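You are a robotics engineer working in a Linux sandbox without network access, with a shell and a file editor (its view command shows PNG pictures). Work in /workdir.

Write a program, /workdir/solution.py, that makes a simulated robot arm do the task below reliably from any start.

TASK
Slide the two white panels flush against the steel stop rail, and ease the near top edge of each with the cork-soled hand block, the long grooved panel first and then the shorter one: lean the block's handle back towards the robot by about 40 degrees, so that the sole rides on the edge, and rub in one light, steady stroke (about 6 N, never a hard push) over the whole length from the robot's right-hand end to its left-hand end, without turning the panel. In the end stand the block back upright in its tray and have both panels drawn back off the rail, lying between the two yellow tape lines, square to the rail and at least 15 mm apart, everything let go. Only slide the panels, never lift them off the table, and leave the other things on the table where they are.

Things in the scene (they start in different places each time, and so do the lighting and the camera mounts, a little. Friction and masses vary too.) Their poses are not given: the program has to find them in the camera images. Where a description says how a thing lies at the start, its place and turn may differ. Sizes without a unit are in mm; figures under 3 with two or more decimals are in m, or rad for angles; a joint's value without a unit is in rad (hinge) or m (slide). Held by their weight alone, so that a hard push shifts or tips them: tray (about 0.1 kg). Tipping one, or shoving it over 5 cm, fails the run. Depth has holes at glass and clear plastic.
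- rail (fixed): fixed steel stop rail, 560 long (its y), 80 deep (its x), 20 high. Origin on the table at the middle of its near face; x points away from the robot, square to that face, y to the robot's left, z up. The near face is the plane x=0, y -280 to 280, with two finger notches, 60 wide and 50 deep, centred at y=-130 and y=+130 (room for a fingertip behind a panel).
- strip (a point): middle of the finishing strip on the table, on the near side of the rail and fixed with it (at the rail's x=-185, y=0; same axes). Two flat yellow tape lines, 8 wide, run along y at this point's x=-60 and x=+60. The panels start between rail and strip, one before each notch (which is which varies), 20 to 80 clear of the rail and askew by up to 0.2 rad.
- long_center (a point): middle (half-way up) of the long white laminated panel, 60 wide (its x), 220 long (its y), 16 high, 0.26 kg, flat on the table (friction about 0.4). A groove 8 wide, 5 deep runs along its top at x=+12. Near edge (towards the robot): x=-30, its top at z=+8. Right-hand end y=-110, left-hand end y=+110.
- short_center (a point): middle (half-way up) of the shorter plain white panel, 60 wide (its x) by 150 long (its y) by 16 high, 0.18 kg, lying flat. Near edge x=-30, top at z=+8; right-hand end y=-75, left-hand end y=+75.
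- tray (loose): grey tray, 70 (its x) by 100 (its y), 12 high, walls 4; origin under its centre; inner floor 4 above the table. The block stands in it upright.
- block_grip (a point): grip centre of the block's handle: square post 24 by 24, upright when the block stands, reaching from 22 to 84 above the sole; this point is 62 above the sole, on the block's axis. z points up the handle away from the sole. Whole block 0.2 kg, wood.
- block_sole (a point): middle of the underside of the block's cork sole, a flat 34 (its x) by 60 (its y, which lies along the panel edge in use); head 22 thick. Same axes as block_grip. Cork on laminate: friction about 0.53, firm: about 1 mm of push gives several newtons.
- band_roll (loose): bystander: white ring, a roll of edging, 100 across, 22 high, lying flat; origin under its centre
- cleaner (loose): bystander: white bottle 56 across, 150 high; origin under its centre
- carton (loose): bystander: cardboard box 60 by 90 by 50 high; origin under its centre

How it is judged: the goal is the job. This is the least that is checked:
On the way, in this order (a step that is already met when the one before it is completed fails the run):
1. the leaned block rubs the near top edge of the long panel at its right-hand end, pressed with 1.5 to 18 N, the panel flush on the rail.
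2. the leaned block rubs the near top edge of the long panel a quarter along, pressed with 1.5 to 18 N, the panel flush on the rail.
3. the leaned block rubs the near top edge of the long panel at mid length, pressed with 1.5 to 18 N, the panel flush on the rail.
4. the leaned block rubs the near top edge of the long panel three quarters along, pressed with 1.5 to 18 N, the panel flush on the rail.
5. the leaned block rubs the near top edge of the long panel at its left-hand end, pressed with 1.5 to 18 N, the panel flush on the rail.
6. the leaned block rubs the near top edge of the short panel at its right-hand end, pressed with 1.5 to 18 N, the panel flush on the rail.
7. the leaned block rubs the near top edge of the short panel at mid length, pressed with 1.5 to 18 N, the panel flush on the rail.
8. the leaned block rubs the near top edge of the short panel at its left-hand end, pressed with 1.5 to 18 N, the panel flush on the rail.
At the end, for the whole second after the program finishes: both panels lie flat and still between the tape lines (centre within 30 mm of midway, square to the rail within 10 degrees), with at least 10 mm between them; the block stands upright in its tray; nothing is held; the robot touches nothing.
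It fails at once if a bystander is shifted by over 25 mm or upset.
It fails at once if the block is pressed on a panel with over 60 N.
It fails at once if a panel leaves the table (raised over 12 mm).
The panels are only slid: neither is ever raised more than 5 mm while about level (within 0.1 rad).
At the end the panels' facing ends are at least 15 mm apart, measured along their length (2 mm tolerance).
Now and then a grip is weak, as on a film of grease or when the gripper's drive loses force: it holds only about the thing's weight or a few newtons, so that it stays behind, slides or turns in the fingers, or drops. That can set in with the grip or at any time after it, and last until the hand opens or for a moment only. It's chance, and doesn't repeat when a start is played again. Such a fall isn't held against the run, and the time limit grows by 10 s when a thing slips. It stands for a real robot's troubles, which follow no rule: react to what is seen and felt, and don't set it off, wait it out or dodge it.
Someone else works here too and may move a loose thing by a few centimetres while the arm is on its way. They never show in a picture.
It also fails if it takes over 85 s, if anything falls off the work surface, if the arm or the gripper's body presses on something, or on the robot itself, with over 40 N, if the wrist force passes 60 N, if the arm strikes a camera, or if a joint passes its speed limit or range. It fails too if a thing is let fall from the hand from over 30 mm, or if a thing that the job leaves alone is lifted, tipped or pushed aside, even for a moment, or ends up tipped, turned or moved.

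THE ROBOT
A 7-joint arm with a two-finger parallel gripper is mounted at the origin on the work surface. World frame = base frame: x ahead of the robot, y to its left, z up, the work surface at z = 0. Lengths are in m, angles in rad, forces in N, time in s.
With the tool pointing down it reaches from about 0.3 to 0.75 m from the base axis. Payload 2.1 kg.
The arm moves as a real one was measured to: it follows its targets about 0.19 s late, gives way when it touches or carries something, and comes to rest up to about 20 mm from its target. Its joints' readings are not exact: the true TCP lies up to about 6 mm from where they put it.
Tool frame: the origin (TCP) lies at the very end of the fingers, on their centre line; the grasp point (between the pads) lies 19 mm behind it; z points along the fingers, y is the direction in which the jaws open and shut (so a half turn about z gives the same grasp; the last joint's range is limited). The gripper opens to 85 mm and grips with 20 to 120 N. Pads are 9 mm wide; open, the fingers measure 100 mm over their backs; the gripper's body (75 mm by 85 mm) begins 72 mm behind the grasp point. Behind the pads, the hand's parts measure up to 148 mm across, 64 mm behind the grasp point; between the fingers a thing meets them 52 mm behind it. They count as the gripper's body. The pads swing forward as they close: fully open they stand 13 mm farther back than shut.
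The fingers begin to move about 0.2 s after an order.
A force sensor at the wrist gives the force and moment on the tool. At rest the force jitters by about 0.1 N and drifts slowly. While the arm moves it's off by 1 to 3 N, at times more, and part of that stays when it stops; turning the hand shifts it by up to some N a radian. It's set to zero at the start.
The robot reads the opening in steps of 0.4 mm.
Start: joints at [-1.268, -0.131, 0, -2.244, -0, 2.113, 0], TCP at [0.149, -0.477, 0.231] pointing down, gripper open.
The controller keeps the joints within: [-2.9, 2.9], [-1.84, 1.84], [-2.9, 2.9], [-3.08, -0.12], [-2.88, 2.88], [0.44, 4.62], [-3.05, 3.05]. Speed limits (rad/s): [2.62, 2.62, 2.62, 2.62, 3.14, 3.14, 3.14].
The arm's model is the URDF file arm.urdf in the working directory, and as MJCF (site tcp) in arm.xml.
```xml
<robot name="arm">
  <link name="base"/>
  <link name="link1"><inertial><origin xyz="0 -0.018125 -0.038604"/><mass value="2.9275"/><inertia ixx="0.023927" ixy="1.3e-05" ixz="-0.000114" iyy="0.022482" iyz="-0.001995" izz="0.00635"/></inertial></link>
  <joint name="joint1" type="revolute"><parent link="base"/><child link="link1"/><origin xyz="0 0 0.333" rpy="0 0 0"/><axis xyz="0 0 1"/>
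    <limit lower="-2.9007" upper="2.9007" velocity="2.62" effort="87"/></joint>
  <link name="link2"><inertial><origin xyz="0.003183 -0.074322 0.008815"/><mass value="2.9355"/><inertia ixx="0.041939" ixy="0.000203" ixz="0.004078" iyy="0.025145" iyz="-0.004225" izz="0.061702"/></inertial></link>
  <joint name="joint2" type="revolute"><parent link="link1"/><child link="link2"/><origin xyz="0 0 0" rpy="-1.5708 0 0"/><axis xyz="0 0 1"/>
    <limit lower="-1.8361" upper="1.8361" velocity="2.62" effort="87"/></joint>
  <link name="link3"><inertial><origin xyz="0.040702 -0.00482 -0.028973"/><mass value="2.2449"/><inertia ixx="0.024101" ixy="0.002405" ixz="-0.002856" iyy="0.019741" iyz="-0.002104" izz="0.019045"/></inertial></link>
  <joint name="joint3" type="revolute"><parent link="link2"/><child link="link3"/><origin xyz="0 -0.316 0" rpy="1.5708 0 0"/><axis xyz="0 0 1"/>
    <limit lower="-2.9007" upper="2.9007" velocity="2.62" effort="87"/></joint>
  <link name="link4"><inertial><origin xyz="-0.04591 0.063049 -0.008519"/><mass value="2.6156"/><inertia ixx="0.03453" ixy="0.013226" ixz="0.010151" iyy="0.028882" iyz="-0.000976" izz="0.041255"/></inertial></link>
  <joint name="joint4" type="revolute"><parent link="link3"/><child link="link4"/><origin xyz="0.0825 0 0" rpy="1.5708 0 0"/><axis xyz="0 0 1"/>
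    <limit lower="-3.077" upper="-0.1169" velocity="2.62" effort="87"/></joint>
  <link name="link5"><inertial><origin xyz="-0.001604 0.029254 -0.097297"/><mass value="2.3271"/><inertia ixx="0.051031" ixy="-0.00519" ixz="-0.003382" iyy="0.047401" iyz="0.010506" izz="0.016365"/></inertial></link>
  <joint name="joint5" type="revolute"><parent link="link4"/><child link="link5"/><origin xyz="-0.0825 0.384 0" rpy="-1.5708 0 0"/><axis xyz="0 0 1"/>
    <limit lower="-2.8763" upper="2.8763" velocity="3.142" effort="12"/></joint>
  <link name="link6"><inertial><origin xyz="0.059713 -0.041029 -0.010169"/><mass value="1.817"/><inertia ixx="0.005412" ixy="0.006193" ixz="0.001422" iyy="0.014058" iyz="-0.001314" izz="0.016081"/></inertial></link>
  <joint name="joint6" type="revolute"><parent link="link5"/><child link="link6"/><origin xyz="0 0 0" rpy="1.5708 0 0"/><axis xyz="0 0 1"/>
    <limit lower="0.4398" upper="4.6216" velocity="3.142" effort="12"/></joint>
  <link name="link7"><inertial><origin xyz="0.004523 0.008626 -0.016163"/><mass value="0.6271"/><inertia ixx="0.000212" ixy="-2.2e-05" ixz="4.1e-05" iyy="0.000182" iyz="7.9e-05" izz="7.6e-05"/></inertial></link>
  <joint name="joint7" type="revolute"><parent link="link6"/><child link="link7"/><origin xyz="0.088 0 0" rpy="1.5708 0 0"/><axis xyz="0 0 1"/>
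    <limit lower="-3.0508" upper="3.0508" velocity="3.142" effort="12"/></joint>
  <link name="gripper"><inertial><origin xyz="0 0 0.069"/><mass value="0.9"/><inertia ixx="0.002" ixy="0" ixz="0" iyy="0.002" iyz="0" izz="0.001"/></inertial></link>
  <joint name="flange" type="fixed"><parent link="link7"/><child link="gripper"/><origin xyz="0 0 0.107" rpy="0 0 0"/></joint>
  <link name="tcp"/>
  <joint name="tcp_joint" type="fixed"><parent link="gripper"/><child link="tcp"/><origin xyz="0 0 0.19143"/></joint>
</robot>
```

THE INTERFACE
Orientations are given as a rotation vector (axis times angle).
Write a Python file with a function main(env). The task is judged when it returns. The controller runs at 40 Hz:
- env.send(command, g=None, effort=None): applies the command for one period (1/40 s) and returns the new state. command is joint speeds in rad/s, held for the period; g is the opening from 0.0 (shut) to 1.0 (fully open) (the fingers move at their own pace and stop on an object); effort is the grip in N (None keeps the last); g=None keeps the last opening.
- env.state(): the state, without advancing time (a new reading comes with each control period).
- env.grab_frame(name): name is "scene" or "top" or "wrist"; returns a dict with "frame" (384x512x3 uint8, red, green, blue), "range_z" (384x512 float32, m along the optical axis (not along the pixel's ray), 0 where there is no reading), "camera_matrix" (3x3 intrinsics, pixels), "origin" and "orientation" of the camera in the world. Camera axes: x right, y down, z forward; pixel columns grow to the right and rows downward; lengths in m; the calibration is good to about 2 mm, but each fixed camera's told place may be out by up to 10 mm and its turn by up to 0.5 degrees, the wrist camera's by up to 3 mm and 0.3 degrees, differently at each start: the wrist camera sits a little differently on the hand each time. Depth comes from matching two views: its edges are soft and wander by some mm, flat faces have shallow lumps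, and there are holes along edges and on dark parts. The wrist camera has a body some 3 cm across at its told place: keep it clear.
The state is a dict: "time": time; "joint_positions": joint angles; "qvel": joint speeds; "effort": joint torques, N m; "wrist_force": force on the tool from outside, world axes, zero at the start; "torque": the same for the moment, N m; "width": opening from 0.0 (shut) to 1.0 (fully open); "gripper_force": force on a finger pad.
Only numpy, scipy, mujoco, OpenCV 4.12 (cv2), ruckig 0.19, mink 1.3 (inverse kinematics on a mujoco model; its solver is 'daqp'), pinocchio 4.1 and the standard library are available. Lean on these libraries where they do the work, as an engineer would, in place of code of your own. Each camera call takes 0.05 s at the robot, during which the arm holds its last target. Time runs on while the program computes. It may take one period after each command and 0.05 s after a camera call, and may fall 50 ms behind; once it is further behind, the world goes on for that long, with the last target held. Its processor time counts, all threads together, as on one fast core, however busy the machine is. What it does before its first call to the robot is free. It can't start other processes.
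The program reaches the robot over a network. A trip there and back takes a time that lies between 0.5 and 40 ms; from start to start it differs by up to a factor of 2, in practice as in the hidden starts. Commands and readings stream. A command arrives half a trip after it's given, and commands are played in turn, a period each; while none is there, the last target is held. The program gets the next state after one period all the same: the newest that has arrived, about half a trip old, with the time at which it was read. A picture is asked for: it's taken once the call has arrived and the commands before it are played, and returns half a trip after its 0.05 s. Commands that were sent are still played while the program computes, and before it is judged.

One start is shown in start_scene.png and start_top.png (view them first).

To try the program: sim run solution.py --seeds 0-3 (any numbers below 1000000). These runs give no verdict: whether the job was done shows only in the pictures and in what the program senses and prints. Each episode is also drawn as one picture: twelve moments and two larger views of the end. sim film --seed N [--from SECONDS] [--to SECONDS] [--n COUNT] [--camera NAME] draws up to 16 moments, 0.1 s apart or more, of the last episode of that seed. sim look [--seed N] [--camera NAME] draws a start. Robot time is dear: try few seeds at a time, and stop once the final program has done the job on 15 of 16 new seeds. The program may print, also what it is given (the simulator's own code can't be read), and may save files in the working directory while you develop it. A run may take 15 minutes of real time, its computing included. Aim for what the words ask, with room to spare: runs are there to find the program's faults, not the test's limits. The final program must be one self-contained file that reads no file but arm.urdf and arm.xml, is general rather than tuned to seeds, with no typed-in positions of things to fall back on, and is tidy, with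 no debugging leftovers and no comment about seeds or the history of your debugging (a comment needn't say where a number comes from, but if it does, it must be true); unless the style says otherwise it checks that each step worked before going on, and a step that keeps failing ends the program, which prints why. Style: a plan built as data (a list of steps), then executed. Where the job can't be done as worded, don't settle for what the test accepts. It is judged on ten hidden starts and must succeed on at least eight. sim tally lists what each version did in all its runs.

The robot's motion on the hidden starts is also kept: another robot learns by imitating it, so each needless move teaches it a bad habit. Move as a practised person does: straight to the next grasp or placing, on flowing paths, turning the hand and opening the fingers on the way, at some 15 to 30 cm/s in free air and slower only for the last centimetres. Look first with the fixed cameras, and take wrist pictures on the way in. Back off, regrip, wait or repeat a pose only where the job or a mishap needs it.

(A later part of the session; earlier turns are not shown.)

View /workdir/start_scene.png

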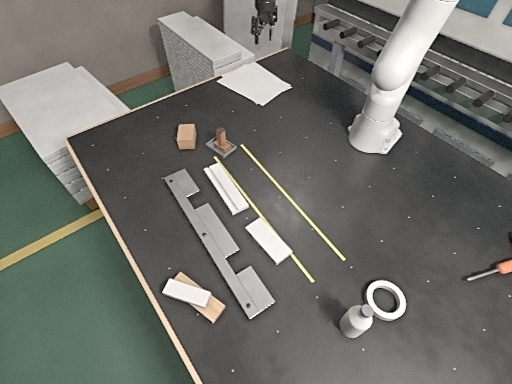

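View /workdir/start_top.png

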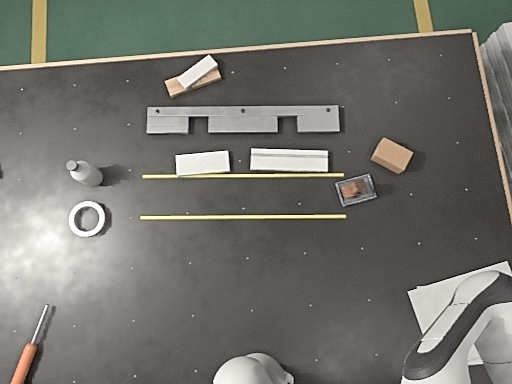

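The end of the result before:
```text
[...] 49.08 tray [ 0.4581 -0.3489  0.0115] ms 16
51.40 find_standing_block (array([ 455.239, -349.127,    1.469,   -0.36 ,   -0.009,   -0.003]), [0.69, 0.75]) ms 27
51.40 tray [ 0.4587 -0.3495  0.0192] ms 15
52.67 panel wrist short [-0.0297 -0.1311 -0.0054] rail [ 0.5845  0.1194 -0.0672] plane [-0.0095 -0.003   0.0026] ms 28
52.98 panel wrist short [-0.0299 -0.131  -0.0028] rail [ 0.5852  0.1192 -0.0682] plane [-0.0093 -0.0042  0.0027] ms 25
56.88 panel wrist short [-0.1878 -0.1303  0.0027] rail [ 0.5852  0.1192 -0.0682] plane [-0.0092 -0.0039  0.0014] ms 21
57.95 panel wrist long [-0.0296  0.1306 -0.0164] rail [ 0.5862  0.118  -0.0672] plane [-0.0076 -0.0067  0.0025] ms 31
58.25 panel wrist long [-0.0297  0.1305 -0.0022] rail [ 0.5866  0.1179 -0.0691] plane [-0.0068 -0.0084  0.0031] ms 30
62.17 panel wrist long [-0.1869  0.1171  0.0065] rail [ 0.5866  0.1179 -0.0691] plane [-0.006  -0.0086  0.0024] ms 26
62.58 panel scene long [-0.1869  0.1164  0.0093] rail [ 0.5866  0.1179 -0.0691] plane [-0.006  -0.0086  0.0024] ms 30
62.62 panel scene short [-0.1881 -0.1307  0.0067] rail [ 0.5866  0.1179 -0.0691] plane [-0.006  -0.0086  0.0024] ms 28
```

```bash
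cd /workdir && export OMP_NUM_THREADS=1 OPENBLAS_NUM_THREADS=1 && cat > t7.py <<'E'
exec(open('solution.py').read())
import pickle,sys
np.set_printoptions(precision=2,suppress=True,linewidth=200)
log,pics=pickle.load(open('data/run_25848.pkl','rb'))
T=[]
for t in (16.59,24.97,25.34,28.62,32.94,51.40):
    p=min((p for p in pics if p[1]=='wrist'),key=lambda p:abs(p[0]-t));v=View(p[2])
    b=v.brown();im=v.colour[...,::-1].copy();m=im.copy();m[b]=(0,0,255)
    d=cv2.applyColorMap(np.clip((v.depth-.08)/.2*255,0,255).astype('u1'),cv2.COLORMAP_JET)
    s=np.s_[130:350,140:380];T.append(np.vstack([im[s],m[s],d[s]]))
cv2.imwrite('m.png',cv2.resize(np.hstack(T),None,fx=1.3,fy=1.3))
for l in log[::6]:
    t=l[0]['time']
    if 36<t<42 or 16.5<t<25:print('%.2f'%t,np.array(l[0]['joint_positions']),'ref',l[1],'F',np.array(l[0]['wrist_force'])-l[2],'%.2f'%np.abs(l[0]['qvel']).max())
E
python t7.py
```

View /workdir/m.png

```text
16.69 [-0.96  0.44  0.25 -1.89  0.13  2.11  0.76] ref [ 0.46 -0.34  0.11  0.   -0.01  0.3 ] F [-0.29 -0.11 -1.09] 0.31
16.84 [-0.97  0.4   0.25 -1.89  0.13  2.07  0.77] ref [ 0.46 -0.33  0.12  0.   -0.02  0.28] F [-0.22 -1.61 -1.69] 0.25
16.99 [-0.96  0.36  0.25 -1.9   0.13  2.05  0.8 ] ref [ 0.46 -0.3   0.12 -0.   -0.04  0.23] F [ 0.19 -1.29 -0.61] 0.29
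17.14 [-0.9   0.31  0.25 -1.98  0.11  2.09  0.86] ref [ 0.46 -0.26  0.12 -0.   -0.05  0.17] F [-0.43 -2.01 -2.06] 0.70
17.29 [-0.82  0.23  0.26 -2.1   0.09  2.18  0.96] ref [ 0.47 -0.22  0.12  0.   -0.03  0.09] F [ 2.13  0.43 -2.08] 0.86
17.44 [-0.74  0.14  0.26 -2.23  0.06  2.28  1.06] ref [ 0.47 -0.18  0.12  0.02  0.02  0.02] F [ 1.32 -0.44 -2.05] 0.88
17.59 [-0.65  0.05  0.27 -2.36  0.03  2.41  1.15] ref [ 0.47 -0.14  0.12  0.04  0.09 -0.04] F [ 0.87 -1.37 -1.63] 0.87
17.74 [-0.56 -0.03  0.27 -2.49  0.    2.55  1.25] ref [ 0.48 -0.09  0.12  0.08  0.18 -0.09] F [ 1.51  1.19 -2.78] 0.99
17.89 [-0.47 -0.1   0.28 -2.61 -0.03  2.7   1.34] ref [ 0.48 -0.05  0.11  0.11  0.29 -0.11] F [ 0.39  0.32 -2.  ] 1.13
18.04 [-0.38 -0.14  0.28 -2.72 -0.06  2.88  1.44] ref [ 0.48 -0.01  0.11  0.13  0.41 -0.1 ] F [ 1.05  0.59 -2.83] 1.25
18.19 [-0.3  -0.15  0.27 -2.82 -0.1   3.08  1.54] ref [ 0.49  0.03  0.11  0.13  0.52 -0.05] F [ 0.58 -1.29 -2.67] 1.29
18.34 [-0.22 -0.12  0.25 -2.88 -0.13  3.27  1.63] ref [0.49 0.07 0.11 0.08 0.61 0.05] F [ 0.39 -0.85 -0.37] 1.27
18.54 [-0.13 -0.04  0.23 -2.91 -0.17  3.49  1.75] ref [0.5  0.11 0.11 0.01 0.67 0.17] F [ 0.83 -0.08 -3.76] 0.79
18.69 [-0.08  0.02  0.21 -2.91 -0.18  3.61  1.83] ref [ 0.5   0.14  0.11 -0.05  0.69  0.26] F [-0.43 -0.04 -2.07] 0.77
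18.89 [-0.02  0.09  0.2  -2.89 -0.19  3.71  1.9 ] ref [ 0.5   0.15  0.11 -0.07  0.69  0.29] F [ 0.25 -0.25 -2.45] 0.26
19.04 [ 0.    0.12  0.19 -2.88 -0.19  3.74  1.92] ref [ 0.5   0.15  0.09 -0.07  0.69  0.29] F [ 0.57  0.35 -1.39] 0.24
19.19 [ 0.03  0.18  0.18 -2.87 -0.16  3.79  1.89] ref [ 0.5   0.15  0.07 -0.07  0.69  0.29] F [ 0.82 -0.72 -1.58] 0.58
19.34 [ 0.06  0.28  0.15 -2.85 -0.12  3.86  1.85] ref [ 0.5   0.15  0.06 -0.07  0.69  0.29] F [ 0.08 -0.65 -2.28] 0.65
19.49 [ 0.08  0.35  0.14 -2.82 -0.1   3.9   1.83] ref [ 0.5   0.15  0.05 -0.07  0.69  0.29] F [ 1.06  0.09 -3.28] 0.26
19.64 [ 0.08  0.36  0.14 -2.82 -0.1   3.91  1.83] ref [ 0.5   0.15  0.05 -0.07  0.69  0.29] F [ 0.87  0.17 -1.89] 0.02
19.79 [ 0.08  0.36  0.14 -2.82 -0.1   3.91  1.83] ref [ 0.5   0.15  0.05 -0.07  0.69  0.29] F [ 0.05 -0.27  0.13] 0.01
19.94 [ 0.08  0.37  0.14 -2.81 -0.1   3.91  1.83] ref [ 0.5   0.15  0.05 -0.07  0.69  0.29] F [-0.06 -0.21  0.65] 0.03
20.09 [ 0.08  0.37  0.14 -2.81 -0.1   3.91  1.83] ref [ 0.5   0.15  0.05 -0.07  0.69  0.29] F [ 0.13 -0.43  0.07] 0.06
20.24 [ 0.08  0.38  0.14 -2.8  -0.1   3.91  1.82] ref [ 0.51  0.15  0.05 -0.07  0.69  0.29] F [ 0.2  -0.22  0.31] 0.05
20.39 [ 0.08  0.39  0.14 -2.8  -0.1   3.92  1.82] ref [ 0.51  0.15  0.05 -0.07  0.69  0.29] F [-3.96 -0.89  3.52] 0.04
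20.54 [ 0.08  0.39  0.14 -2.8  -0.1   3.92  1.82] ref [ 0.51  0.15  0.04 -0.07  0.69  0.29] F [-4.2  -0.15  4.15] 0.00
20.69 [ 0.08  0.39  0.14 -2.8  -0.1   3.92  1.82] ref [ 0.51  0.16  0.04 -0.07  0.69  0.29] F [-4.64 -1.05  4.83] 0.04
20.84 [ 0.09  0.39  0.14 -2.8  -0.09  3.92  1.82] ref [ 0.51  0.16  0.04 -0.07  0.69  0.29] F [-7.42 -3.67  8.63] 0.12
20.99 [ 0.12  0.39  0.13 -2.79 -0.07  3.92  1.82] ref [ 0.51  0.17  0.04 -0.07  0.69  0.29] F [-2.15 -1.37  2.28] 0.24
21.14 [ 0.16  0.39  0.12 -2.78 -0.04  3.91  1.83] ref [ 0.51  0.18  0.04 -0.07  0.69  0.29] F [-4.14 -1.84  5.06] 0.30
21.29 [ 0.2   0.4   0.11 -2.77 -0.02  3.91  1.84] ref [ 0.51  0.19  0.04 -0.07  0.69  0.29] F [-3.46 -2.11  4.64] 0.26
21.44 [ 0.24  0.4   0.1  -2.76  0.    3.9   1.85] ref [ 0.51  0.2   0.04 -0.07  0.69  0.29] F [-4.22 -1.56  3.79] 0.28
21.59 [ 0.29  0.4   0.09 -2.75  0.03  3.89  1.85] ref [ 0.51  0.21  0.04 -0.07  0.69  0.29] F [-3.88 -1.09  3.84] 0.28
21.74 [ 0.33  0.4   0.07 -2.74  0.05  3.89  1.86] ref [ 0.51  0.22  0.04 -0.07  0.69  0.29] F [-2.96 -2.04  4.85] 0.27
21.89 [ 0.37  0.41  0.06 -2.73  0.07  3.88  1.87] ref [ 0.51  0.22  0.04 -0.07  0.69  0.29] F [-3.31 -1.77  4.36] 0.27
22.04 [ 0.41  0.41  0.04 -2.71  0.1   3.87  1.88] ref [ 0.51  0.23  0.04 -0.07  0.69  0.29] F [-3.34 -1.23  4.74] 0.28
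22.19 [ 0.45  0.41  0.03 -2.7   0.12  3.86  1.88] ref [ 0.52  0.24  0.04 -0.07  0.69  0.29] F [-3.44 -1.76  4.86] 0.28
22.34 [ 0.49  0.42  0.01 -2.68  0.14  3.85  1.89] ref [ 0.52  0.25  0.04 -0.07  0.69  0.29] F [-3.12 -1.3   3.68] 0.28
22.49 [ 0.53  0.42 -0.   -2.67  0.16  3.84  1.9 ] ref [ 0.52  0.26  0.04 -0.07  0.69  0.29] F [-3.93 -2.08  4.85] 0.27
22.64 [ 0.57  0.43 -0.02 -2.65  0.18  3.82  1.91] ref [ 0.52  0.27  0.04 -0.07  0.69  0.29] F [-3.19 -3.07  4.61] 0.28
22.79 [ 0.62  0.43 -0.04 -2.64  0.2   3.81  1.91] ref [ 0.52  0.28  0.04 -0.07  0.69  0.29] F [-2.92 -1.88  4.56] 0.28
22.94 [ 0.66  0.44 -0.06 -2.62  0.22  3.8   1.92] ref [ 0.52  0.29  0.04 -0.07  0.69  0.29] F [-4.   -1.62  4.38] 0.27
23.09 [ 0.7   0.45 -0.08 -2.61  0.24  3.79  1.93] ref [ 0.52  0.3   0.04 -0.07  0.69  0.29] F [-3.38 -1.52  3.79] 0.28
23.24 [ 0.74  0.45 -0.1  -2.59  0.25  3.77  1.94] ref [ 0.52  0.31  0.04 -0.07  0.69  0.29] F [-3.62 -1.85  3.99] 0.27
23.39 [ 0.78  0.46 -0.12 -2.57  0.27  3.76  1.94] ref [ 0.52  0.31  0.04 -0.07  0.69  0.29] F [-2.89 -2.15  4.66] 0.27
23.54 [ 0.82  0.47 -0.15 -2.55  0.29  3.75  1.95] ref [ 0.52  0.32  0.04 -0.07  0.69  0.29] F [-3.18 -2.52  3.97] 0.28
23.69 [ 0.86  0.48 -0.17 -2.54  0.3   3.73  1.96] ref [ 0.52  0.33  0.04 -0.07  0.69  0.29] F [-3.73 -1.42  4.56] 0.27
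23.84 [ 0.9   0.49 -0.19 -2.52  0.31  3.72  1.97] ref [ 0.52  0.34  0.04 -0.07  0.69  0.29] F [-4.08 -2.09  4.76] 0.27
23.99 [ 0.95  0.5  -0.22 -2.5   0.33  3.7   1.98] ref [ 0.52  0.35  0.04 -0.07  0.69  0.29] F [-3.16 -1.37  3.53] 0.27
24.14 [ 0.99  0.51 -0.24 -2.48  0.34  3.68  1.99] ref [ 0.53  0.36  0.04 -0.07  0.69  0.29] F [-3.98 -2.31  4.9 ] 0.26
24.29 [ 1.02  0.52 -0.27 -2.46  0.35  3.67  2.01] ref [ 0.53  0.36  0.04 -0.07  0.69  0.29] F [-3.47 -1.23  4.23] 0.21
24.44 [ 1.05  0.53 -0.28 -2.45  0.35  3.66  2.01] ref [ 0.53  0.37  0.04 -0.07  0.69  0.29] F [-3.38 -1.42  4.32] 0.13
24.64 [ 1.06  0.53 -0.29 -2.44  0.35  3.65  2.02] ref [ 0.52  0.37  0.05 -0.07  0.69  0.29] F [-3.78 -1.47  5.14] 0.02
24.79 [ 1.08  0.53 -0.31 -2.44  0.35  3.65  2.02] ref [ 0.52  0.37  0.05 -0.07  0.69  0.29] F [ 0.95  0.17 -0.47] 0.24
24.99 [ 1.13  0.5  -0.36 -2.46  0.36  3.63  2.03] ref [ 0.52  0.37  0.07 -0.07  0.69  0.29] F [-0.42 -0.12 -1.36] 0.32
36.04 [ 0.09  0.22  0.42 -2.45  0.46  2.77  1.71] ref [ 0.44  0.29  0.04 -0.05 -0.01  0.29] F [-0.36 -0.64  1.22] 0.00
36.19 [ 0.09  0.22  0.42 -2.45  0.46  2.77  1.7 ] ref [ 0.44  0.29  0.04 -0.05 -0.01  0.29] F [-0.31 -0.66  0.92] 0.01
36.34 [ 0.09  0.22  0.43 -2.45  0.46  2.77  1.7 ] ref [ 0.44  0.29  0.05 -0.05 -0.01  0.29] F [ 0.23  0.   -2.34] 0.04
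36.49 [ 0.08  0.21  0.44 -2.45  0.45  2.76  1.7 ] ref [ 0.44  0.29  0.07 -0.05 -0.01  0.29] F [-0.74  0.32 -2.93] 0.24
36.69 [ 0.05  0.13  0.45 -2.45  0.45  2.68  1.72] ref [ 0.44  0.29  0.1  -0.05 -0.01  0.29] F [-0.15  0.12 -3.  ] 0.46
36.84 [ 0.04  0.07  0.46 -2.45  0.45  2.61  1.73] ref [ 0.43  0.28  0.11 -0.03 -0.04  0.28] F [ 0.65  0.15 -2.03] 0.48
36.99 [-0.02  0.04  0.51 -2.44  0.44  2.54  1.73] ref [ 0.43  0.26  0.11  0.02 -0.02  0.25] F [ 0.26  0.88 -1.03] 0.69
37.14 [-0.14  0.01  0.6  -2.45  0.4   2.52  1.69] ref [0.45 0.22 0.12 0.09 0.13 0.17] F [ 0.04 -0.61 -3.2 ] 0.86
37.29 [-0.26 -0.06  0.7  -2.53  0.35  2.63  1.62] ref [0.46 0.18 0.12 0.19 0.24 0.05] F [-0.13 -0.63 -2.68] 1.01
37.44 [-0.4  -0.15  0.82 -2.62  0.3   2.73  1.56] ref [ 0.44  0.16  0.11  0.26  0.13 -0.02] F [-0.62 -1.41 -1.65] 1.20
37.59 [-0.63 -0.19  1.03 -2.62  0.25  2.66  1.5 ] ref [ 0.43  0.14  0.1   0.31  0.01 -0.05] F [-0.33 -0.31 -2.03] 1.76
37.74 [-0.87 -0.21  1.23 -2.57  0.21  2.51  1.45] ref [ 0.45  0.11  0.11  0.47  0.11 -0.28] F [ 0.8  -1.33 -2.6 ] 1.19
37.89 [-0.94 -0.3   1.33 -2.62  0.18  2.57  1.41] ref [ 0.49  0.12  0.2   0.91  0.43 -0.72] F [ 3.44 -0.98 -4.6 ] 1.37
38.04 [-0.85 -0.45  1.33 -2.76  0.15  2.86  1.38] ref [ 0.47  0.16  0.28  1.29  0.56 -1.04] F [ 0.29 -1.05 -4.56] 2.21
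38.19 [-0.72 -0.62  1.26 -2.9   0.13  3.2   1.34] ref [ 0.43  0.2   0.36  1.66  0.6  -1.34] F [-0.6  -4.92 -2.55] 2.13
38.34 [-0.48 -0.68  1.09 -2.96  0.21  3.44  1.19] ref [ 0.36  0.22  0.42  2.03  0.58 -1.62] F [ 1.6   2.24 -1.12] 2.10
38.49 [-0.14 -0.67  0.84 -2.98  0.33  3.61  1.  ] ref [ 0.28  0.23  0.46  2.32  0.51 -1.84] F [1.48 2.79 0.81] 2.35
38.64 [ 0.2  -0.65  0.59 -3.    0.45  3.79  0.79] ref [ 0.2   0.23  0.48  2.53  0.44 -1.99] F [1.85 0.87 0.64] 2.21
38.79 [ 0.53 -0.63  0.44 -3.02  0.62  3.97  0.56] ref [ 0.16  0.21  0.48  2.64  0.39 -2.06] F [ 3.72 -0.41 -0.75] 2.15
38.94 [ 0.78 -0.67  0.45 -3.03  0.9   4.08  0.33] ref [ 0.15  0.2   0.47  2.63  0.39 -2.05] F [ 1.45  1.91 -1.05] 2.09
39.09 [ 0.89 -0.8   0.6  -3.03  1.22  4.08  0.11] ref [ 0.21  0.19  0.43  2.39  0.5  -1.87] F [0.95 2.34 0.72] 2.18
39.24 [ 0.92 -0.98  0.77 -3.03  1.55  4.02 -0.12] ref [ 0.28  0.16  0.38  2.11  0.59 -1.66] F [-0.    0.85  0.67] 2.23
39.39 [ 0.92 -1.16  0.87 -3.04  1.89  3.91 -0.4 ] ref [ 0.34  0.12  0.31  1.75  0.68 -1.36] F [-1.62  0.9   0.72] 2.24
39.54 [ 0.85 -1.27  0.88 -3.05  2.21  3.75 -0.73] ref [ 0.38  0.07  0.23  1.34  0.72 -1.01] F [-2.15 -2.81 -0.82] 2.25
39.69 [ 0.62 -1.27  0.83 -3.06  2.49  3.51 -1.06] ref [ 0.4   0.04  0.15  0.93  0.71 -0.64] F [ 0.08  0.04 -2.41] 1.96
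39.84 [ 0.3  -1.14  0.77 -3.07  2.66  3.26 -1.27] ref [ 0.42  0.02  0.1   0.59  0.68 -0.31] F [ 1.14  2.77 -1.4 ] 2.29
39.99 [-0.05 -0.94  0.75 -3.03  2.73  3.06 -1.33] ref [ 0.45  0.01  0.09  0.3   0.65 -0.03] F [ 2.69 -0.07 -2.93] 2.37
40.19 [-0.43 -0.63  0.69 -2.88  2.63  2.93 -1.22] ref [ 0.48 -0.02  0.12  0.08  0.65  0.19] F [ 3.45 -3.01 -1.38] 1.62
40.34 [-0.54 -0.39  0.63 -2.79  2.45  2.89 -1.01] ref [ 0.51 -0.06  0.17 -0.09  0.67  0.37] F [ 2.41 -0.22 -0.48] 1.72
40.49 [-0.63 -0.19  0.61 -2.74  2.18  2.8  -0.72] ref [ 0.51 -0.12  0.24 -0.23  0.72  0.5 ] F [-1.67  1.15 -6.77] 2.00
40.64 [-0.81 -0.14  0.63 -2.67  1.89  2.64 -0.42] ref [ 0.5  -0.17  0.3  -0.34  0.76  0.59] F [ 2.6   2.06 -6.69] 2.05
40.79 [-1.09 -0.22  0.67 -2.56  1.63  2.37 -0.13] ref [ 0.48 -0.22  0.34 -0.43  0.8   0.66] F [ 5.01  0.97 -5.87] 2.14
40.94 [-1.42 -0.38  0.7  -2.46  1.45  2.04  0.07] ref [ 0.48 -0.22  0.33 -0.45  0.8   0.69] F [ 5.11 -4.03  0.58] 2.30
41.09 [-1.67 -0.52  0.7  -2.41  1.35  1.77  0.16] ref [ 0.5  -0.18  0.26 -0.38  0.76  0.63] F [-7.06 -4.37  5.31] 0.51
41.24 [-1.54 -0.48  0.7  -2.48  1.37  1.93  0.13] ref [ 0.51 -0.14  0.21 -0.31  0.73  0.56] F [-0.24 -2.73  0.21] 2.11
41.39 [-1.2  -0.33  0.65 -2.58  1.46  2.27  0.05] ref [ 0.5  -0.11  0.16 -0.23  0.7   0.47] F [ 3.35  1.04 -3.12] 2.35
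41.54 [-0.94 -0.2   0.58 -2.64  1.56  2.48 -0.07] ref [ 0.49 -0.08  0.13 -0.13  0.69  0.37] F [ 2.51  2.47 -5.07] 1.24
41.74 [-0.72 -0.12  0.46 -2.68  1.73  2.65 -0.28] ref [ 0.48 -0.07  0.11 -0.08  0.69  0.3 ] F [ 0.56  1.61 -4.26] 0.77
41.89 [-0.64 -0.11  0.43 -2.7   1.81  2.71 -0.36] ref [ 0.48 -0.07  0.11 -0.07  0.69  0.3 ] F [ 0.34  0.14 -2.73] 0.41
```

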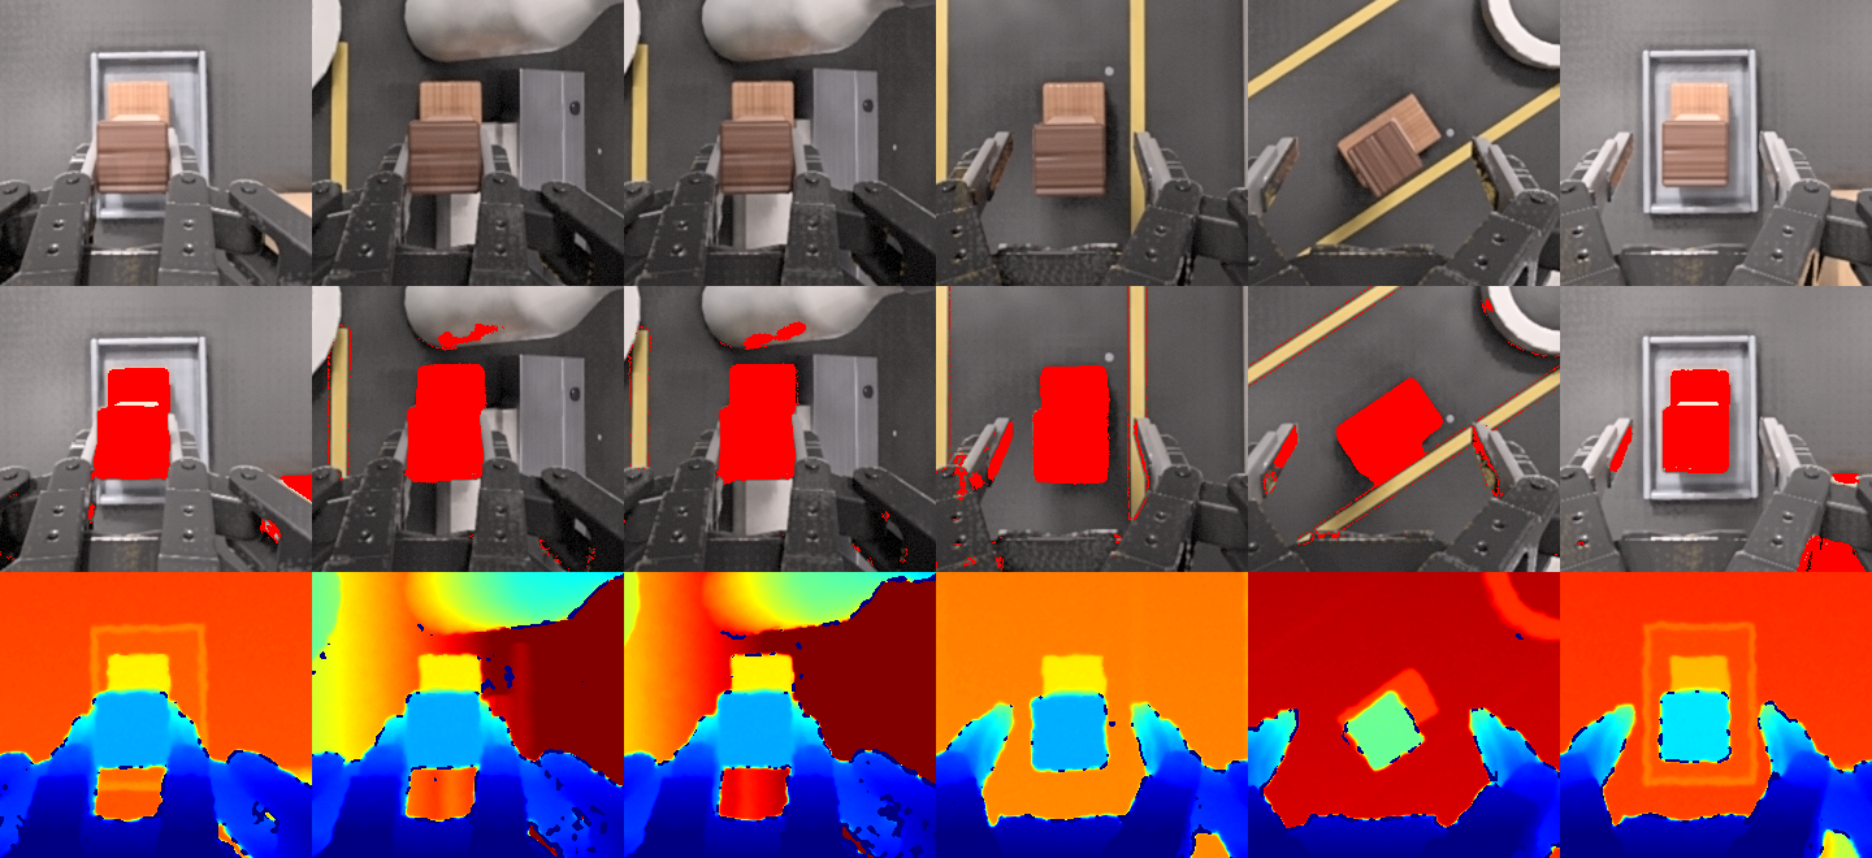

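```bash
cd /workdir && export OMP_NUM_THREADS=1 OPENBLAS_NUM_THREADS=1 && cat t5.py | tail -30; cat > t8.py <<'E'
exec(open('solution.py').read())
import pickle
np.set_printoptions(precision=2,suppress=True,linewidth=200)
class E:
    def state(s): return dict(joint_positions=np.array([0.05,0.13,0.45,-2.45,0.45,2.68,1.72]),wrist_force=np.zeros(3),time=0,width=1,qvel=np.zeros(7))
a=Arm(E())
for y in np.arange(-.3,.31,.05):
    print('%.2f'%y,a.joints_for(np.array([.49,y,.11,-.07,.69,.29])),a.joints_for(np.array([.49,y,.11,-.07,.69,0])),a.joints_for(np.array([.44,y,.11,-.07,0,.29])))
log,pics=pickle.load(open('data/run_25848.pkl','rb'))
for t in (28.62,51.4):
    v=View(min((p for p in pics if p[1]=='wrist'),key=lambda p:abs(p[0]-t))[2])
    place,area=brown_patches(v,.066,.11)[0]
    s=BlockSighting(v, transform(v.above(place, BLOCK_HEIGHT / 2)), (0.085, 0.085, 0.12));print(len(s.points),len(s.border))
    for yaw in (-1,-.5,0,.5,1):
      for st in (3,18):
        p,sh=s.fit(transform(v.above(place, TRAY_FLOOR), v.table_tilt() @ turned(yaw)),(0,1,2,5),st);print(yaw,st,p[:3,3]*1e3,angles_of(p[:3,:3])[0].round(2),round(sh,2))
    im=v.colour[...,::-1].copy()
    for b in s.border: im[b[1],b[0]]=(0,255,0)
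    for b in v.pixels(s.points).round().astype(int): im[b[1],b[0]]=(255,0,0)
    cv2.imwrite(f'm{int(t)}.png',cv2.resize(im[130:350,140:380],None,fx=3,fy=3,interpolation=0))
cv2.imwrite('m.png',np.hstack([cv2.imread('m28.png'),cv2.imread('m51.png')]))
E
python t8.py
```

View /workdir/m.png

```text
exec(open('solution.py').read())
import pickle,glob,os
from fake import Fake
np.set_printoptions(precision=2,suppress=True,linewidth=170)
ims=[]
for fn in sorted(glob.glob('data/run_*'),key=os.path.getmtime):
    log,pics=pickle.load(open(fn,'rb'));j=Job(Fake());a=j.arm
    a.picture=lambda c:[p[2] for p in pics if p[1]==c][0]
    j.survey();j.tray=np.r_[j.block[:2,3],angles_of(j.block[:3,:3])[0]];g=j.hand_on_block()
    im=np.full((200,480,3),255,'u1');px=lambda p:(np.c_[240-p[:,1]*450,30-p[:,0]*450]).astype('i4')
    for p,h in zip(px(j.bystanders),j.bystanders[:,2]): cv2.circle(im,p.tolist(),1,(0,0,255) if h>.07 else (0,150,0))
    C=np.array([[-1,-1],[1,-1],[1,1],[-1,1]])/2
    for n in j.panels:
        for c,col in (([STRIP_X,j.parking_place(n),0],0),(j.panels[n],(200,200,200))): cv2.polylines(im,[px(to_world(np.array(c),C*PANELS[n].size))],True,col)
    cv2.polylines(im,[px(to_world(relative(j.rail,j.tray),C*TRAY_SIZE))],True,(255,0,0));cv2.putText(im,'%s roll %.2f'%(fn[9:14],g[5]),(150,15),0,.5,0);im[-1]=0;im[:,-1]=0;ims.append(im)
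    # kinematics with the slanted grip
    j.bystanders=np.array([[-.1,.1,.1]]);g=j.hand_on_block();j.in_hand=np.linalg.solve(hand_matrix(g),j.block);Q=[];E=[];Z=[]
    def tick(): a.advance_path();Q.append(a.solver.q);H=a.hand(a.solver.q);E.append(np.linalg.norm(H-hand_matrix(a.reference)));Z.append((H@j.in_hand)[2,3])
    a.tick=tick;a.move(np.r_[.6,.13,.07,0,0,0],.28);a.run();a.travel(raised(g,.075));a.run(.025);a.move(g,.16);a.run();j.rise(.075)
    for n,c,l in (('long',.055,.025),('short',.025,.06)):
        L=PANEL_LENGTH[n];p=j.hand_on_edge([FLUSH_X,j.notch[n],0],-L/2);a.travel(raised(p,c));a.run(c/3);a.move(p,.16);a.run();a.shift(L*j.rail_axis(1),.06);a.run();j.rise(l)
    a.travel(raised(g,.075));a.run();a.move(g,.16);a.run();j.rise(.075);a.travel(np.r_[.6,-.13,.07,0,0,0]);a.run();Q=np.array(Q)
    print(fn[9:14],j.rail,'v %.2f err %.3f T %.1f'%(abs(np.diff(Q,axis=0)).max()*40,max(E),len(Q)/40),Q.min(0),Q.max(0))
ims+=[ims[0]*0]*(-len(ims)%3);cv2.imwrite('m.png',np.vstack([np.hstack(ims[i:i+3]) for i in range(0,len(ims),3)]))
-0.30 [-2.12  0.75  1.31 -2.46 -0.01  2.9   0.58] [-1.98  0.5   1.25 -2.64 -0.07  3.32  0.82] [-0.98  0.26  0.29 -2.08  0.19  2.15  0.83]
-0.25 [-2.14  0.73  1.37 -2.58 -0.04  3.    0.65] [-1.96  0.43  1.3  -2.73 -0.11  3.41  0.95] [-0.89  0.18  0.27 -2.2   0.25  2.2   0.85]
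-0.20 [-2.13  0.7   1.42 -2.69 -0.07  3.11  0.74] [-1.89  0.33  1.31 -2.81 -0.17  3.49  1.13] [-0.77  0.1   0.22 -2.3   0.3   2.24  0.89]
-0.15 [-2.1   0.66  1.46 -2.78 -0.09  3.22  0.84] [-1.44  0.12  0.9  -2.85 -0.5   3.6   1.6 ] [-0.61  0.04  0.15 -2.39  0.35  2.28  0.94]
-0.10 [-2.02  0.61  1.48 -2.85 -0.11  3.33  0.96] [-0.62  0.04  0.25 -2.91 -0.39  3.65  1.67] [-0.42 -0.02  0.07 -2.46  0.39  2.32  1.  ]
-0.05 [-1.9   0.53  1.49 -2.91 -0.13  3.45  1.11] [-0.18  0.01  0.04 -2.95 -0.1   3.66  1.6 ] [-0.23 -0.06 -0.02 -2.52  0.41  2.36  1.09]
-0.00 [-1.73  0.42  1.45 -2.94 -0.19  3.56  1.31] [ 0.18  0.01 -0.08 -2.95  0.22  3.66  1.51] [-0.05 -0.09 -0.09 -2.56  0.43  2.41  1.18]
0.05 [-1.03  0.14  0.82 -2.91 -0.57  3.71  1.89] [ 0.64  0.04 -0.32 -2.92  0.51  3.65  1.44] [ 0.11 -0.1  -0.13 -2.58  0.44  2.45  1.28]
0.10 [-0.36  0.09  0.36 -2.92 -0.4   3.74  1.94] [ 1.78  0.21 -1.33 -2.89  0.39  3.57  1.75] [ 0.24 -0.1  -0.13 -2.58  0.46  2.49  1.38]
0.15 [ 0.06  0.1   0.15 -2.91 -0.17  3.74  1.92] [ 1.95  0.38 -1.44 -2.86  0.14  3.47  2.13] [ 0.32 -0.08 -0.1  -2.57  0.48  2.52  1.48]
0.20 [ 0.46  0.12 -0.06 -2.86  0.04  3.72  1.9 ] [ 2.02  0.47 -1.41 -2.78  0.1   3.37  2.29] [ 0.35 -0.04 -0.01 -2.54  0.49  2.55  1.57]
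0.25 [ 0.89  0.17 -0.33 -2.79  0.19  3.68  1.93] [ 2.05  0.54 -1.36 -2.7   0.08  3.28  2.42] [ 0.31  0.    0.13 -2.49  0.49  2.58  1.68]
0.30 [ 1.33  0.25 -0.66 -2.71  0.21  3.62  2.06] [ 2.06  0.59 -1.3  -2.59  0.05  3.18  2.52] [ 0.23  0.06  0.3  -2.42  0.44  2.61  1.8 ]
194 95
-1 3 [430.61 279.66  -6.44] -0.76 0.11
-1 18 [430.16 281.5   -2.96] -0.5 0.66
-0.5 3 [433.88 281.63  -0.67] -0.5 0.2
-0.5 18 [430.45 281.11  -2.95] -0.5 0.66
0 3 [434.09 281.13  -5.12] -0.1 0.44
0 18 [430.38 281.19  -2.95] -0.5 0.66
0.5 3 [434.5  280.    -1.36] 0.51 0.6
0.5 18 [432.72 281.84  -2.99] 0.9 0.6
1 3 [434.7  281.25  -1.5 ] 0.99 0.58
1 18 [432.44 282.35  -3.  ] 0.92 0.6
199 76
-1 3 [ 455.19 -350.31    1.49] -0.4 0.75
-1 18 [ 455.59 -349.33    1.47] -0.41 0.75
-0.5 3 [ 455.35 -349.38    1.49] -0.49 0.75
-0.5 18 [ 455.57 -349.33    1.47] -0.41 0.75
0 3 [ 457.76 -349.3     1.41] -0.06 0.86
0 18 [ 455.23 -349.12    1.47] -0.36 0.75
0.5 3 [ 457.53 -350.54    1.47] 0.24 0.78
0.5 18 [ 454.83 -349.1     1.47] -0.34 0.76
1 3 [ 458.64 -348.34    1.49] 0.92 0.69
1 18 [ 458.64 -348.34    1.49] 0.92 0.69
```

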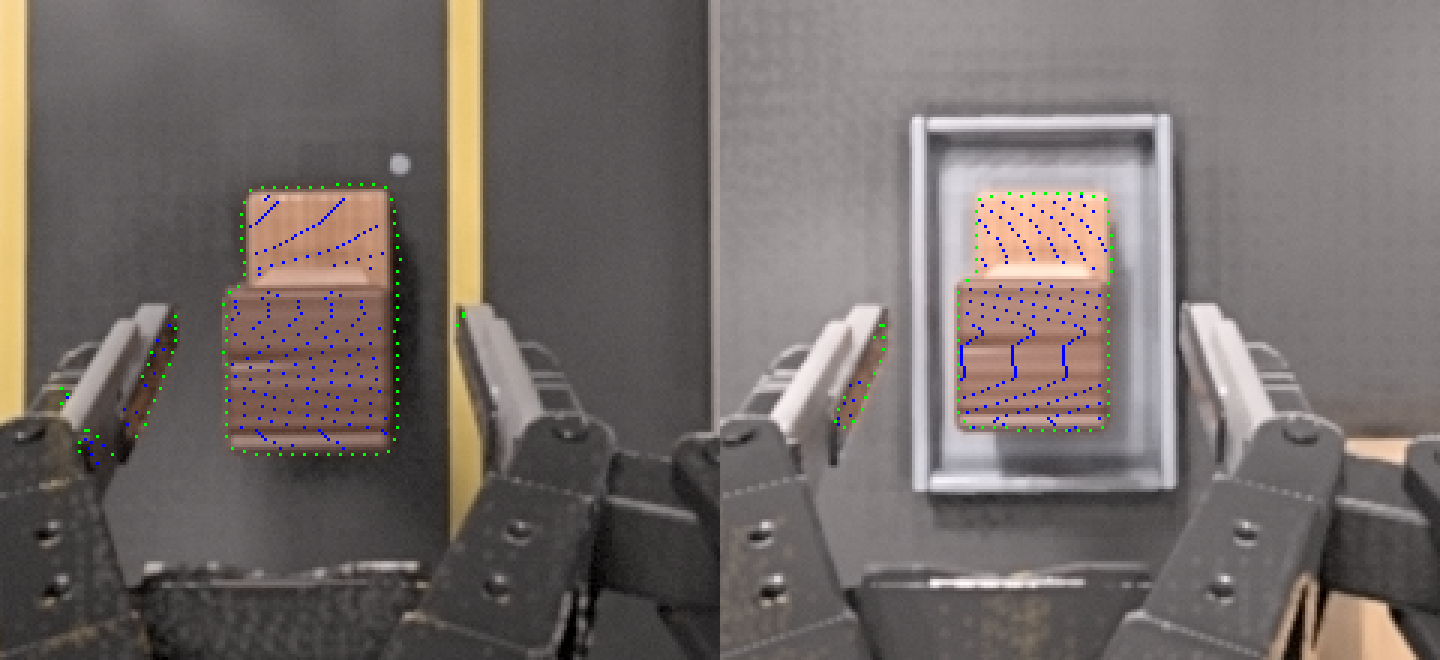

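```bash
cd /workdir && export OMP_NUM_THREADS=1 OPENBLAS_NUM_THREADS=1 && cat > t9.py <<'E'
exec(open('solution.py').read())
import pickle
np.set_printoptions(precision=2,suppress=True,linewidth=200)
class E:
    def state(s): return dict(joint_positions=np.array([0.09,0.22,0.42,-2.45,0.46,2.77,1.7]),wrist_force=np.zeros(3),time=0,width=1,qvel=np.zeros(7))
a=Arm(E());a.goal[2]+=.075;print(a.goal)
print(a.joints_for(a.goal,a.solver.q))
for x in (.47,.475,.48,.485,.49):
  for y in (-.1,-.07,-.04):
    print(x,y,a.joints_for(np.array([x,y,.11,-.07,.69,.3])))
a.travel(np.array([.48,-.07,.11,-.07,.69,.3]));l=a.legs[0]
for s in np.linspace(0,1,13): print(l.curve(s),l.pose_of(l.curve(s)))
E
python t9.py
```

```text
[ 0.44  0.28  0.12 -0.05 -0.    0.29]
[ 0.07  0.03  0.42 -2.44  0.45  2.57  1.75]
0.47 -0.1 [-2.13  0.63  1.54 -2.91 -0.12  3.32  0.92]
0.47 -0.07 [-2.07  0.59  1.55 -2.94 -0.13  3.39  1.01]
0.47 -0.04 [-1.99  0.54  1.55 -2.97 -0.14  3.47  1.1 ]
0.475 -0.1 [-2.1   0.63  1.52 -2.89 -0.11  3.32  0.93]
0.475 -0.07 [-2.04  0.59  1.53 -2.93 -0.12  3.39  1.01]
0.475 -0.04 [-1.96  0.54  1.53 -2.96 -0.14  3.47  1.11]
0.48 -0.1 [-2.08  0.63  1.51 -2.88 -0.11  3.32  0.94]
0.48 -0.07 [-2.01  0.59  1.52 -2.91 -0.12  3.39  1.02]
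0.48 -0.04 [-1.93  0.54  1.52 -2.94 -0.14  3.47  1.11]
0.485 -0.1 [-2.05  0.62  1.5  -2.86 -0.11  3.32  0.94]
0.485 -0.07 [-1.99  0.58  1.5  -2.9  -0.12  3.39  1.02]
0.485 -0.04 [-1.91  0.53  1.5  -2.93 -0.14  3.46  1.12]
0.49 -0.1 [-2.03  0.62  1.48 -2.85 -0.11  3.32  0.95]
0.49 -0.07 [-1.96  0.58  1.49 -2.89 -0.12  3.39  1.03]
0.49 -0.04 [-1.88  0.53  1.48 -2.91 -0.13  3.46  1.12]
[ 0.07  0.03  0.42 -2.44  0.45  2.57  1.75] [ 0.44  0.28  0.12 -0.05 -0.    0.29]
[-0.13  0.01  0.57 -2.45  0.41  2.53  1.69] [ 0.44  0.25  0.11 -0.   -0.01  0.26]
[-0.23 -0.06  0.67 -2.53  0.36  2.63  1.63] [0.45 0.23 0.12 0.07 0.11 0.19]
[-0.33 -0.14  0.77 -2.61  0.32  2.74  1.57] [0.45 0.2  0.12 0.16 0.22 0.09]
[-0.55 -0.18  0.95 -2.62  0.26  2.71  1.51] [ 0.45  0.17  0.12  0.24  0.2  -0.  ]
[-0.89 -0.18  1.22 -2.56  0.2   2.54  1.44] [ 0.44  0.13  0.1   0.29  0.05 -0.05]
[-0.87 -0.39  1.29 -2.7   0.15  2.78  1.38] [ 0.46  0.11  0.11  0.53  0.17 -0.34]
[-0.19 -0.93  1.   -3.2   0.1   3.78  1.32] [ 0.41  0.23  0.35  1.67  0.6  -1.3 ]
[ 0.17 -1.17  0.79 -3.59  0.04  4.59  1.26] [ 0.19  0.23  0.47  2.6   0.47 -1.99]
[-0.64 -0.56  1.13 -3.42 -0.04  4.29  1.2 ] [ 0.36  0.12  0.24  1.51  0.59 -1.08]
[-1.98  0.42  1.69 -2.96 -0.12  3.41  1.14] [ 0.47 -0.01  0.11  0.11  0.65  0.17]
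[-2.79  1.05  1.99 -2.64 -0.16  2.82  1.08] [ 0.45 -0.3   0.37 -0.61  0.95  0.64]
[-2.01  0.59  1.52 -2.91 -0.12  3.39  1.02] [ 0.48 -0.07  0.11 -0.07  0.69  0.3 ]
```

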